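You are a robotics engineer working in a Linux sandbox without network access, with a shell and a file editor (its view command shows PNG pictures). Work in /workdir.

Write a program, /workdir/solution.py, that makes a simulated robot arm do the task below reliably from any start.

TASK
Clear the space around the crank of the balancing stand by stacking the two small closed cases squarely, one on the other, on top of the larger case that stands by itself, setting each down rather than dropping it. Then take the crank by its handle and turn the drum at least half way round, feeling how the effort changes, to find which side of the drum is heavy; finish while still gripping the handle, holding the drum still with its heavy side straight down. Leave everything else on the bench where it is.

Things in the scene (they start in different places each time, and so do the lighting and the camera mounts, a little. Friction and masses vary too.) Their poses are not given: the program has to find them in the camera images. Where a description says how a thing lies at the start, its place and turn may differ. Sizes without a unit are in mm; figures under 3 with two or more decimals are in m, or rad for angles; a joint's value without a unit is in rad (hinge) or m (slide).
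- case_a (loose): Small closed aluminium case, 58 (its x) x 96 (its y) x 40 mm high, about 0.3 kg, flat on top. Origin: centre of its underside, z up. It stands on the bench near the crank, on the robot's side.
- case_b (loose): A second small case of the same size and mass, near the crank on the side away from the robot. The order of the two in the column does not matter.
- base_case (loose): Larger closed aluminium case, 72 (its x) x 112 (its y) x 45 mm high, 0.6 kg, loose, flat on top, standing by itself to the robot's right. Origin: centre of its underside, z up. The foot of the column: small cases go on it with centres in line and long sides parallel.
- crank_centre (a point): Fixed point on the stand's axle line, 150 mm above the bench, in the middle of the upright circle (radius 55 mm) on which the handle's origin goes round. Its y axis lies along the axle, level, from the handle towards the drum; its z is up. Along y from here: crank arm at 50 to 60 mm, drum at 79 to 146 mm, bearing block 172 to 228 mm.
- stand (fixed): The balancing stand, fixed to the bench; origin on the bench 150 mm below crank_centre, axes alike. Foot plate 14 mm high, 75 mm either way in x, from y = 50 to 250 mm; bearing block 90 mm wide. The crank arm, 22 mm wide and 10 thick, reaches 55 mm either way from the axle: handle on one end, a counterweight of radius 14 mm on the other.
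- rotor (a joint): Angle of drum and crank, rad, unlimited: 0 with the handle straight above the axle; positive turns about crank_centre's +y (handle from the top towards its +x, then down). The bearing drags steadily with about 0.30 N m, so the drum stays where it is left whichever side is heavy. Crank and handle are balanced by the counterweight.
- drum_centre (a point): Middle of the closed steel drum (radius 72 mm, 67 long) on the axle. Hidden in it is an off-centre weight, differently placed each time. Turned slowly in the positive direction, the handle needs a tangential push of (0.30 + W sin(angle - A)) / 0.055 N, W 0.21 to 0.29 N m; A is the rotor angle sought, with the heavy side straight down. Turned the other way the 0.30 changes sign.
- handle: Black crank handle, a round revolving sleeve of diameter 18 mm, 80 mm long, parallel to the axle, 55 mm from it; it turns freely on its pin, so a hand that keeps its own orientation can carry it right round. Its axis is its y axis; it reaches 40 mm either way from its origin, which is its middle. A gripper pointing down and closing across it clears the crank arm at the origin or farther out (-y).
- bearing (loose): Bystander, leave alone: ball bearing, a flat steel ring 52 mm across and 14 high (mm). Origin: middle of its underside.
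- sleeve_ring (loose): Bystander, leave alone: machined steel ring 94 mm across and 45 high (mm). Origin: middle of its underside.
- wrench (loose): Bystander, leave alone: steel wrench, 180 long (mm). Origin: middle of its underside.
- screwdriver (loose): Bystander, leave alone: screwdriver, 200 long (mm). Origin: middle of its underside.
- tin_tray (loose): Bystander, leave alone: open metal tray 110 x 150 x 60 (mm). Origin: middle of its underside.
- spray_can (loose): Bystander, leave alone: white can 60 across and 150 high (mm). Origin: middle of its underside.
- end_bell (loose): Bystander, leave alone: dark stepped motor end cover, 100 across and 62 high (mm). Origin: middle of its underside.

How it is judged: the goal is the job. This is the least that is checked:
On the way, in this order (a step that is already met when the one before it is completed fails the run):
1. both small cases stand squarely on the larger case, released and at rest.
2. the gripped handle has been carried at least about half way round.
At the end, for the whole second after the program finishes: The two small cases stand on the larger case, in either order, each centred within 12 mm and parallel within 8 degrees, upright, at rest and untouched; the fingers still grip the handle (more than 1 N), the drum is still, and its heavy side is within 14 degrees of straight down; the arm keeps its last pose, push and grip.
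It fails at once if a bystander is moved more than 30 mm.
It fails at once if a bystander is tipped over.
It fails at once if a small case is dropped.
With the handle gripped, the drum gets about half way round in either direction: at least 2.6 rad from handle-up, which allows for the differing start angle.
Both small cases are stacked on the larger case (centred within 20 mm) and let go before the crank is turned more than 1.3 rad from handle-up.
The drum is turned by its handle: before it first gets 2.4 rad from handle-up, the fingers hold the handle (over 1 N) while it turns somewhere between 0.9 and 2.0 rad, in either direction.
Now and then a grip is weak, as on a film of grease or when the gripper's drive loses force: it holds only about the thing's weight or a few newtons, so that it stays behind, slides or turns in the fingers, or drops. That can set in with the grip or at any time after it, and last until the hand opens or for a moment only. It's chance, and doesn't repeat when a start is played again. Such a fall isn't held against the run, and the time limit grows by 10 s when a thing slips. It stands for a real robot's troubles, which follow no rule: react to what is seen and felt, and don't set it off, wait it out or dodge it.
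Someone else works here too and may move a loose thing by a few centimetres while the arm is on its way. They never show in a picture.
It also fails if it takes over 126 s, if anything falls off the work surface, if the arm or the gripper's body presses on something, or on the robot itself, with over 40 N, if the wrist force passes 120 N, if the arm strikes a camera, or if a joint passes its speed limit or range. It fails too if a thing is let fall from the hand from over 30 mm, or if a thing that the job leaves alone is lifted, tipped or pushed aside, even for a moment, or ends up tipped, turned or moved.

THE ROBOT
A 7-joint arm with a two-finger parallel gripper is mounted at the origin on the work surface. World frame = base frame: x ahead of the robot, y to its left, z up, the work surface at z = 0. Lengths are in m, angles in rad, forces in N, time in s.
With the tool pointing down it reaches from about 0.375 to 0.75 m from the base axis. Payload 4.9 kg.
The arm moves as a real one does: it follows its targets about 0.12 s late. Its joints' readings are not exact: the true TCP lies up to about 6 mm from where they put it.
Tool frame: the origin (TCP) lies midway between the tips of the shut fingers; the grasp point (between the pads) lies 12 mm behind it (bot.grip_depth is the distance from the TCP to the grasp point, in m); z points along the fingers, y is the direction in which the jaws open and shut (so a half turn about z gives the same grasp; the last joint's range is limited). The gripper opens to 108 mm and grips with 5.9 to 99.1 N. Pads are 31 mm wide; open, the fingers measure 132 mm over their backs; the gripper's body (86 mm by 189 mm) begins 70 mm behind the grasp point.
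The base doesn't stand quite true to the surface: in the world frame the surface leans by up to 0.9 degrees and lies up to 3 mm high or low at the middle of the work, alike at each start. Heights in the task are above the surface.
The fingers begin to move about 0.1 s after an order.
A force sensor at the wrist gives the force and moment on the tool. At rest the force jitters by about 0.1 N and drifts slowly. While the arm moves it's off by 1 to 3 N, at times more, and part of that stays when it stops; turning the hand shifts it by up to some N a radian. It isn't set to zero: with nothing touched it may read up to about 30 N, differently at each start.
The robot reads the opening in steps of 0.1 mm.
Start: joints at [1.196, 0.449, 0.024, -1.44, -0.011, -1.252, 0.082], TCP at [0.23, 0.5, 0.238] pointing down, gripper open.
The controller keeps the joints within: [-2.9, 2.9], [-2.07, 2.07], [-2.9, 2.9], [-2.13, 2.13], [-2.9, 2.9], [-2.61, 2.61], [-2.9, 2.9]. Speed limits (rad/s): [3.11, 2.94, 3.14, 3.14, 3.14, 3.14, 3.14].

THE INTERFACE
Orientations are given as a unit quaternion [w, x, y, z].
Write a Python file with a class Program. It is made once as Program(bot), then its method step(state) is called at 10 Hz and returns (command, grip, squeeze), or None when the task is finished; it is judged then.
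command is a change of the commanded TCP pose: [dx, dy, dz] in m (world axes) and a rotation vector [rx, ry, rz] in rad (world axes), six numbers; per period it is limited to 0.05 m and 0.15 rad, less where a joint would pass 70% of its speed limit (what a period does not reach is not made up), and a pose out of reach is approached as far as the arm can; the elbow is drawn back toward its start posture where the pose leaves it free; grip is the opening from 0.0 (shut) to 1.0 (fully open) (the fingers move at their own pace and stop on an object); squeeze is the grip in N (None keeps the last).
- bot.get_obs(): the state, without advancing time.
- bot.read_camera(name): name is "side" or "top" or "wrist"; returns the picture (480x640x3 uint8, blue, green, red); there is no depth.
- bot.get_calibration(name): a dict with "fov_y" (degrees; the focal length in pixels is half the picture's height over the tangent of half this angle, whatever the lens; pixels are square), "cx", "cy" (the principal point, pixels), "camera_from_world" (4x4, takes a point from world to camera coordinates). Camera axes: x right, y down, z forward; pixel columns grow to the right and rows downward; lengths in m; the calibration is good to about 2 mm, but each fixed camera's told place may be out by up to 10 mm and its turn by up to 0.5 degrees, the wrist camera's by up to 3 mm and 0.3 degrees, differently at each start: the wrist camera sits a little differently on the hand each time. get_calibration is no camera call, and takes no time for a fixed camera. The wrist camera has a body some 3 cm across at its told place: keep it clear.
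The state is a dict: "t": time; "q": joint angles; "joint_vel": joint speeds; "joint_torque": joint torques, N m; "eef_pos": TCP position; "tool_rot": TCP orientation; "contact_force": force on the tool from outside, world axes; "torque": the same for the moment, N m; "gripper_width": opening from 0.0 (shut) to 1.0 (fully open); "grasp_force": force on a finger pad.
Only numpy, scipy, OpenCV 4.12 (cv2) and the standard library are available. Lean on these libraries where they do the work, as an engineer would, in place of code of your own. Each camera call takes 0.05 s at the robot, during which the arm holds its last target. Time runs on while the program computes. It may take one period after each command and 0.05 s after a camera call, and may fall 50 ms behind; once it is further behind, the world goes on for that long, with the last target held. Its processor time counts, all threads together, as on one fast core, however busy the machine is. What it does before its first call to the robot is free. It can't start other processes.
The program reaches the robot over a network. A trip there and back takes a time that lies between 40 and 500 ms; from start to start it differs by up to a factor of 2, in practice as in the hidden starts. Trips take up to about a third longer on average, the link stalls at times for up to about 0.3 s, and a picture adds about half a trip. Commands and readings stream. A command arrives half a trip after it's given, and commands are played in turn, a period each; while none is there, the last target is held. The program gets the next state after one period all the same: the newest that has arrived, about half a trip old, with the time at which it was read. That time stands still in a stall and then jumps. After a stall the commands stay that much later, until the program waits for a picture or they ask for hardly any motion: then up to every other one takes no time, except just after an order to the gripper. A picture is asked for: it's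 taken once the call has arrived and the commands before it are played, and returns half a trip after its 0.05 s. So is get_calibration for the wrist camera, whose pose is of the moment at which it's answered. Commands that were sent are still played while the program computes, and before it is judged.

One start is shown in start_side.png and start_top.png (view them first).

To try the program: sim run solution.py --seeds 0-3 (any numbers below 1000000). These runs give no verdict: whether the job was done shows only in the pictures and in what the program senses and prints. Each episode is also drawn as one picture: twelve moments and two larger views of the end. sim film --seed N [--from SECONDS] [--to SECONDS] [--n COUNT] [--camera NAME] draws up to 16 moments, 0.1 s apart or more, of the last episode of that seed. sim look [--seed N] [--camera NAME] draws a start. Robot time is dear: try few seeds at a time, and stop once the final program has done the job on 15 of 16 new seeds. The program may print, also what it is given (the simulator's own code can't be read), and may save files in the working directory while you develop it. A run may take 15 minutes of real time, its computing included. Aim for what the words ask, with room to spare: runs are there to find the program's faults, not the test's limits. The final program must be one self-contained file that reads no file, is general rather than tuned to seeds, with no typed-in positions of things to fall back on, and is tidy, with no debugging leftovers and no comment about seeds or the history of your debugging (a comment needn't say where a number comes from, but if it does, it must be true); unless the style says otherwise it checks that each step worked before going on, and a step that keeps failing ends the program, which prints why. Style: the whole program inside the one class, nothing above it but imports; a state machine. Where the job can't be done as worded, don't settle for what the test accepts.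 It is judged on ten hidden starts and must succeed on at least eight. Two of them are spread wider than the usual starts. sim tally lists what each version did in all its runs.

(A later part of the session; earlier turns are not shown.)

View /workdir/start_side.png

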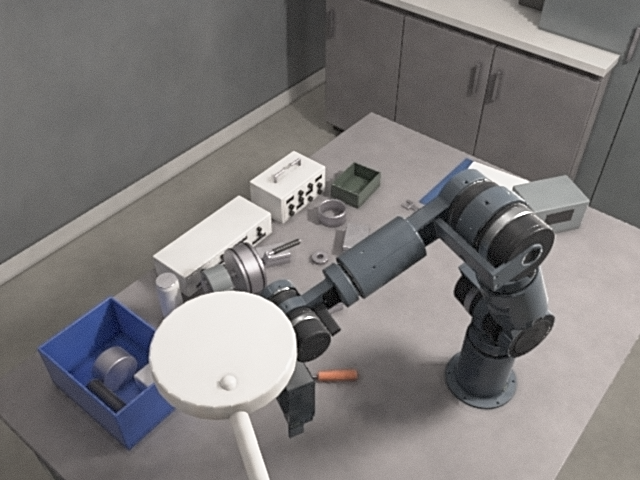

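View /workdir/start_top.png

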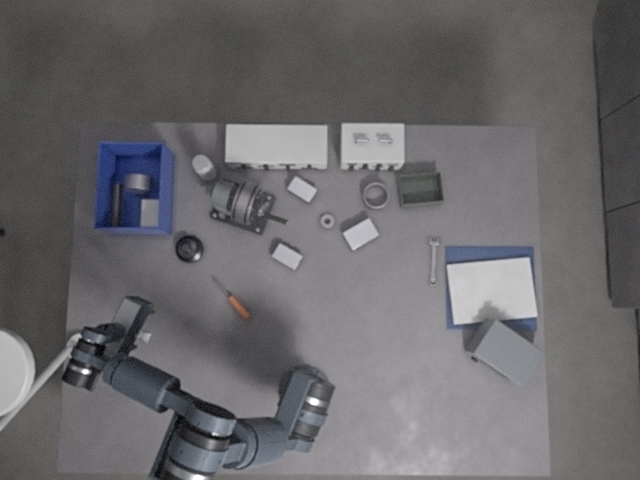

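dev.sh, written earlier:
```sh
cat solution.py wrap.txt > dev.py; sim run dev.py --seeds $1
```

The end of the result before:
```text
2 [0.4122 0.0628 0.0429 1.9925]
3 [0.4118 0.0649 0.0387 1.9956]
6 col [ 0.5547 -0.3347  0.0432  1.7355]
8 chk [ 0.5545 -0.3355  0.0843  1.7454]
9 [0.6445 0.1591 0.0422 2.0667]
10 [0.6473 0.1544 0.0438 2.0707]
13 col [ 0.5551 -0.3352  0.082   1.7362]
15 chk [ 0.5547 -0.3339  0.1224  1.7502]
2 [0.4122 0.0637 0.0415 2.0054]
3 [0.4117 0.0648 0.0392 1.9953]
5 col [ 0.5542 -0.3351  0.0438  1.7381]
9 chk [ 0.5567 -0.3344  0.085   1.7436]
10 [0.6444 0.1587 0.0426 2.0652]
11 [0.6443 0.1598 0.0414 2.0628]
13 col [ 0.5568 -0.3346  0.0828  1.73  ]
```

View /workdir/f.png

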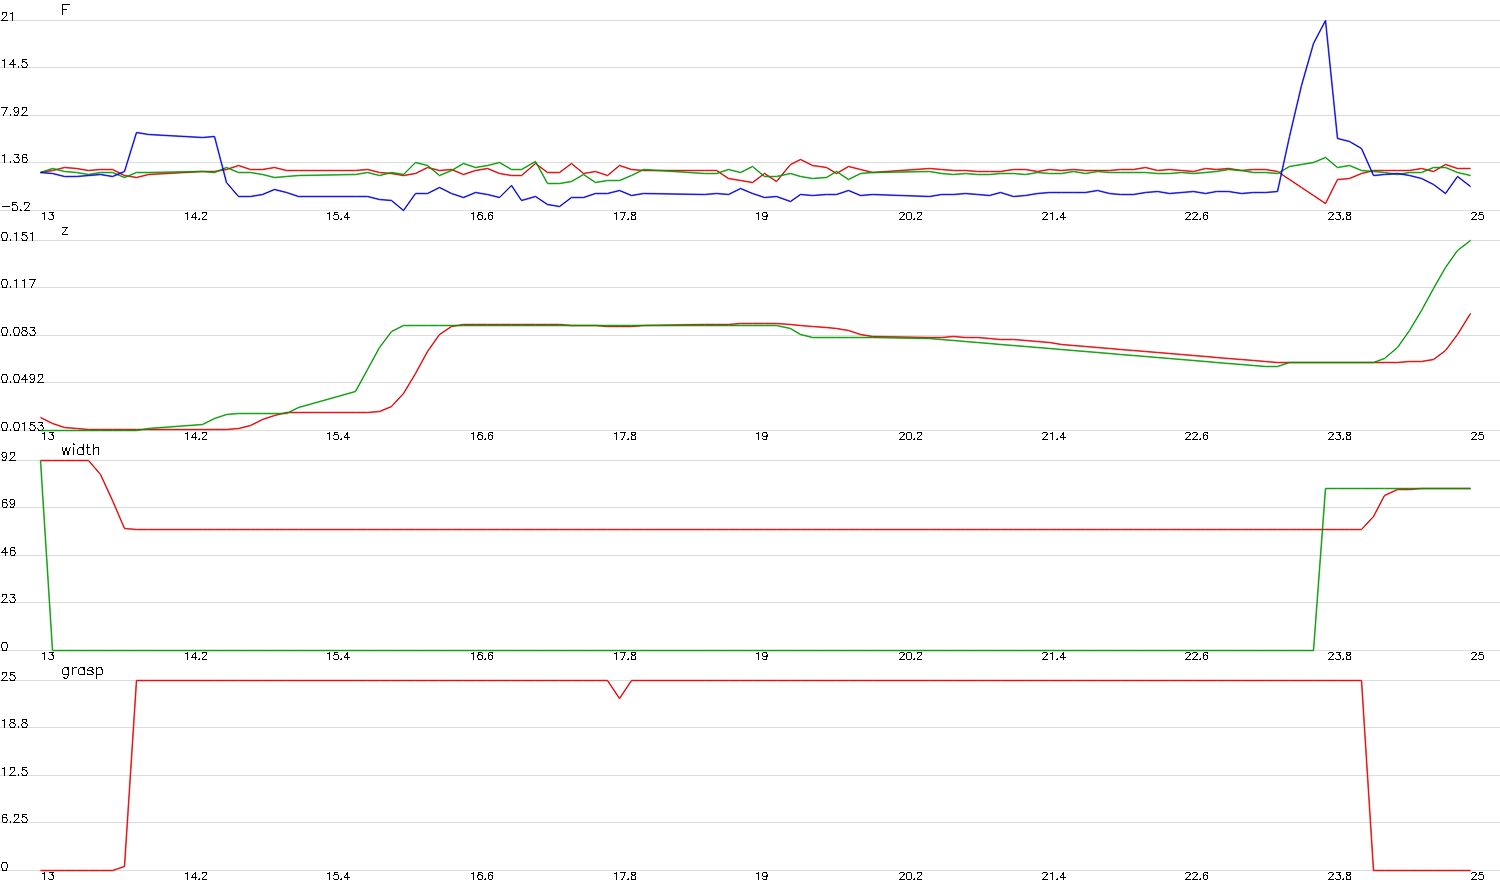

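```bash
cd /workdir; sh dev.sh 0,2,3,4 2>&1 | cut -c1-220
```

```text
seed 0: ran (81.82 s, 1.59 s of it while the program computed)
  peaks (forces smoothed over 0.04 s; joint_speed as a share of its limit): {'wrist_N': 21.95, 'joint_speed': 0.52}
  printed:
       5.5 s  found stand [ 0.488  0.108  0.156 -0.854  0.438], larger case [ 0.587 -0.397  0.048  2.177], small cases [ 0.421 -0.004  0.044  2.459] [0.62  0.146 0.049 2.073]
       8.0 s  case seen at [ 0.422  -0.0033  0.0442  2.4567], 2 mm from where expected
       9.8 s  case seen at [ 0.4211 -0.0025  0.0396  2.4584], 1 mm from where expected
      12.8 s  seam 0.300 1.00 0.0 0.0
      14.1 s  seam 0.300 1.00 0.0 0.3
      17.3 s  seam 0.299 1.00 0.0 0.5
      17.3 s  column seen 6 mm from where expected [ 0.5925 -0.3961  0.0443  2.1751]
      19.2 s  seam 0.300 1.00 0.0 0.3
      19.2 s  seam 0.286 1.00 0.5 0.8
      22.5 s  touched down +1.1 mm from the height seen
      24.9 s  case stands 0.3 mm and 0.1 degrees from square [ 0.5937 -0.3961  0.085   2.1767]
      28.8 s  case seen at [0.6255 0.1484 0.0476 2.0719], 6 mm from where expected
      30.7 s  case seen at [0.6234 0.1512 0.0424 2.0732], 4 mm from where expected
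      33.9 s  seam 0.300 1.00 0.0 -0.2
      35.2 s  seam 0.300 1.00 0.0 0.3
      42.5 s  seam 0.295 1.00 0.3 0.8
      42.5 s  column seen 6 mm from where expected [ 0.5976 -0.4005  0.0825  2.1767]
      44.5 s  seam 0.296 1.00 0.0 0.5
      44.5 s  seam 0.238 1.00 -1.7 3.0
      47.6 s  touched down +3.6 mm from the height seen
      49.8 s  case stands 1.0 mm and 0.2 degrees from square [ 0.5952 -0.4041  0.1243  2.1803]
      57.1 s  stand fit 14 22 23
      57.1 s  stand [ 0.4892  0.1098  0.1545 -0.8532  0.4243]
      72.9 s  peak across 13.6
      72.9 s  heavy side down at -170.0 degrees (weight 4.65 N, drag 5.71 N, scatter 0.32 N)
      78.5 s  peak across 17.7
      78.5 s  by the effort on arriving, the heavy side is -2.9 degrees from straight down
      80.2 s  done
    saved data/r_21459640.pkl
seed 2: ran (73.14 s, 1.48 s of it while the program computed)
  peaks (forces smoothed over 0.04 s; joint_speed as a share of its limit): {'wrist_N': 26.79, 'joint_speed': 0.45}; upsets: ['base_case was moved 19 mm at 10.2 s']
  printed:
       5.8 s  found stand [ 0.57   0.109  0.153 -1.258  0.002], larger case [ 0.462 -0.163  0.046  1.921], small cases [0.467 0.036 0.048 1.661] [0.698 0.108 0.045 1.717]
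       8.9 s  case seen at [0.4678 0.04   0.0419 1.6686], 4 mm from where expected
      10.7 s  case seen at [0.4684 0.0421 0.0384 1.6666], 2 mm from where expected
      13.7 s  seam 0.300 1.00 -0.5 0.3
      15.0 s  seam 0.300 1.00 0.0 0.0
      17.5 s  seam 0.300 1.00 0.0 0.3
      17.5 s  column seen 19 mm from where expected [ 0.4803 -0.1667  0.0424  1.9261]
      19.5 s  seam 0.300 1.00 0.0 0.3
      19.5 s  seam 0.298 1.00 -0.5 1.5
      22.8 s  touched down +0.8 mm from the height seen
      25.1 s  case stands 0.6 mm and 0.0 degrees from square [ 0.4814 -0.1664  0.0827  1.9256]
      27.9 s  case seen at [0.7021 0.1142 0.045  1.7141], 8 mm from where expected
      30.4 s  case seen at [0.703  0.116  0.0396 1.7134], 2 mm from where expected
      33.4 s  seam 0.300 1.00 0.0 0.5
      34.7 s  seam 0.300 1.00 0.0 0.0
      37.7 s  seam 0.300 1.00 0.0 0.0
      37.7 s  column seen 2 mm from where expected [ 0.48   -0.1675  0.0819  1.9234]
      39.5 s  seam 0.300 1.00 0.0 -0.2
      39.5 s  seam 0.157 1.00 -0.5 1.5
      42.8 s  touched down +0.6 mm from the height seen
      45.1 s  case stands 0.8 mm and 0.0 degrees from square [ 0.4808 -0.1671  0.1215  1.9231]
      49.3 s  stand fit 13 21 22
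      49.3 s  stand [ 0.5727  0.113   0.1534 -1.2559  0.0057]
      64.6 s  peak across 10.5
      64.6 s  heavy side down at 155.4 degrees (weight 5.00 N, drag 5.76 N, scatter 0.33 N)
      69.9 s  peak across 11.9
      69.9 s  by the effort on arriving, the heavy side is +3.7 degrees from straight down
      71.6 s  done
    saved data/r_21459230.pkl
seed 3: ran (75.33 s, 1.57 s of it while the program computed)
  peaks (forces smoothed over 0.04 s; joint_speed as a share of its limit): {'wrist_N': 30.57, 'joint_speed': 0.52}; upsets: ['base_case was moved 25 mm at 11.8 s']
  printed:
       7.9 s  found stand [ 0.565  0.054  0.155 -1.62  -0.209], larger case [ 0.454 -0.207  0.046  2.398], small cases [0.437 0.011 0.044 1.349] [ 0.687 -0.016  0.042  1.536]
      11.3 s  case seen at [0.439  0.0112 0.0419 1.3518], 2 mm from where expected
      13.1 s  case seen at [0.4396 0.0127 0.0387 1.3557], 2 mm from where expected
      16.0 s  seam 0.300 1.00 0.0 1.0
      17.2 s  seam 0.300 1.00 0.0 -0.2
      21.0 s  seam 0.300 1.00 0.0 0.0
      21.0 s  column seen 24 mm from where expected [ 0.4423 -0.1862  0.0432  2.3941]
      22.9 s  seam 0.300 1.00 0.0 -0.2
      22.9 s  seam 0.291 1.00 0.0 1.5
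      26.2 s  touched down +0.9 mm from the height seen
      28.4 s  case stands 0.1 mm and 0.3 degrees from square [ 0.4434 -0.185   0.0829  2.3993]
      31.2 s  case seen at [ 0.6918 -0.0136  0.0408  1.5365], 5 mm from where expected
      33.0 s  case seen at [ 0.692  -0.0142  0.0415  1.5335], 1 mm from where expected
      35.7 s  seam 0.298 1.00 0.0 1.3
      36.9 s  seam 0.299 1.00 0.0 -0.2
      40.5 s  seam 0.298 1.00 -0.2 -0.2
      40.5 s  column seen 1 mm from where expected [ 0.4441 -0.186   0.0858  2.4128]
      42.3 s  seam 0.299 1.00 0.0 -0.7
      42.3 s  seam 0.149 1.00 0.0 -0.2
      45.9 s  touched down -1.1 mm from the height seen
      48.1 s  case stands 0.6 mm and 0.3 degrees from square [ 0.4433 -0.1863  0.1231  2.4182]
      52.4 s  stand fit 12 21 23
      52.4 s  stand [ 0.5687  0.0547  0.1543 -1.6198 -0.2202]
      67.6 s  peak across 13.8
      67.6 s  heavy side down at 115.6 degrees (weight 4.94 N, drag 5.73 N, scatter 0.31 N)
      72.1 s  peak across 6.1
      72.1 s  by the effort on arriving, the heavy side is -2.5 degrees from straight down
      73.8 s  done
    saved data/r_21459210.pkl
seed 4: ran (72.53 s, 1.55 s of it while the program computed)
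  peaks (forces smoothed over 0.04 s; joint_speed as a share of its limit): {'wrist_N': 34.02, 'joint_speed': 0.43}
  printed:
       5.5 s  found stand [ 0.58   0.107  0.153 -1.751 -0.012], larger case [ 0.461 -0.301  0.044  1.774], small cases [0.451 0.077 0.044 1.235] [0.695 0.04  0.043 1.393]
       9.1 s  case seen at [0.4531 0.0798 0.0357 1.2334], 3 mm from where expected
      11.0 s  case seen at [0.4533 0.0808 0.0346 1.23  ], 1 mm from where expected
      14.0 s  seam 0.290 0.99 0.0 0.5
      15.3 s  seam 0.293 0.99 0.0 0.5
      18.0 s  seam 0.300 1.00 -0.2 0.8
      18.0 s  column seen 3 mm from where expected [ 0.463  -0.2995  0.0384  1.7674]
      19.9 s  seam 0.300 1.00 0.0 0.3
      19.9 s  seam 0.277 1.00 -1.0 2.5
      23.2 s  touched down +1.5 mm from the height seen
      25.5 s  case stands 0.7 mm and 0.4 degrees from square [ 0.465  -0.2987  0.0795  1.7738]
      28.7 s  case seen at [0.7008 0.042  0.0401 1.382 ], 6 mm from where expected
      30.5 s  case seen at [0.7007 0.0417 0.0442 1.3809], 0 mm from where expected
      33.4 s  seam 0.271 0.99 0.5 0.0
      34.7 s  seam 0.274 0.99 0.0 0.3
      37.9 s  seam 0.283 0.99 0.0 0.5
      37.9 s  column seen 2 mm from where expected [ 0.4634 -0.2998  0.0783  1.7722]
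      39.8 s  seam 0.284 1.00 -0.2 0.8
      39.8 s  seam 0.184 1.00 -0.7 2.8
      42.3 s  touched down +9.0 mm from the height seen
      44.5 s  case stands 1.9 mm and 0.4 degrees from square [ 0.4657 -0.2967  0.1199  1.7789]
      49.4 s  stand fit 14 21 23
      49.4 s  stand [ 0.5831  0.1073  0.1532 -1.7498 -0.0301]
      64.6 s  peak across 15.8
      64.6 s  heavy side down at 132.4 degrees (weight 4.30 N, drag 5.81 N, scatter 0.35 N)
      69.3 s  peak across 7.8
      69.3 s  by the effort on arriving, the heavy side is -1.2 degrees from straight down
      71.0 s  done
    saved data/r_21458973.pkl
seed 0 drawn, picture: /workdir/pics/film_13_0.png
seed 2 drawn, picture: /workdir/pics/film_13_2.png
seed 3 drawn, picture: /workdir/pics/film_13_3.png
seed 4 drawn, picture: /workdir/pics/film_13_4.png
4 run
```

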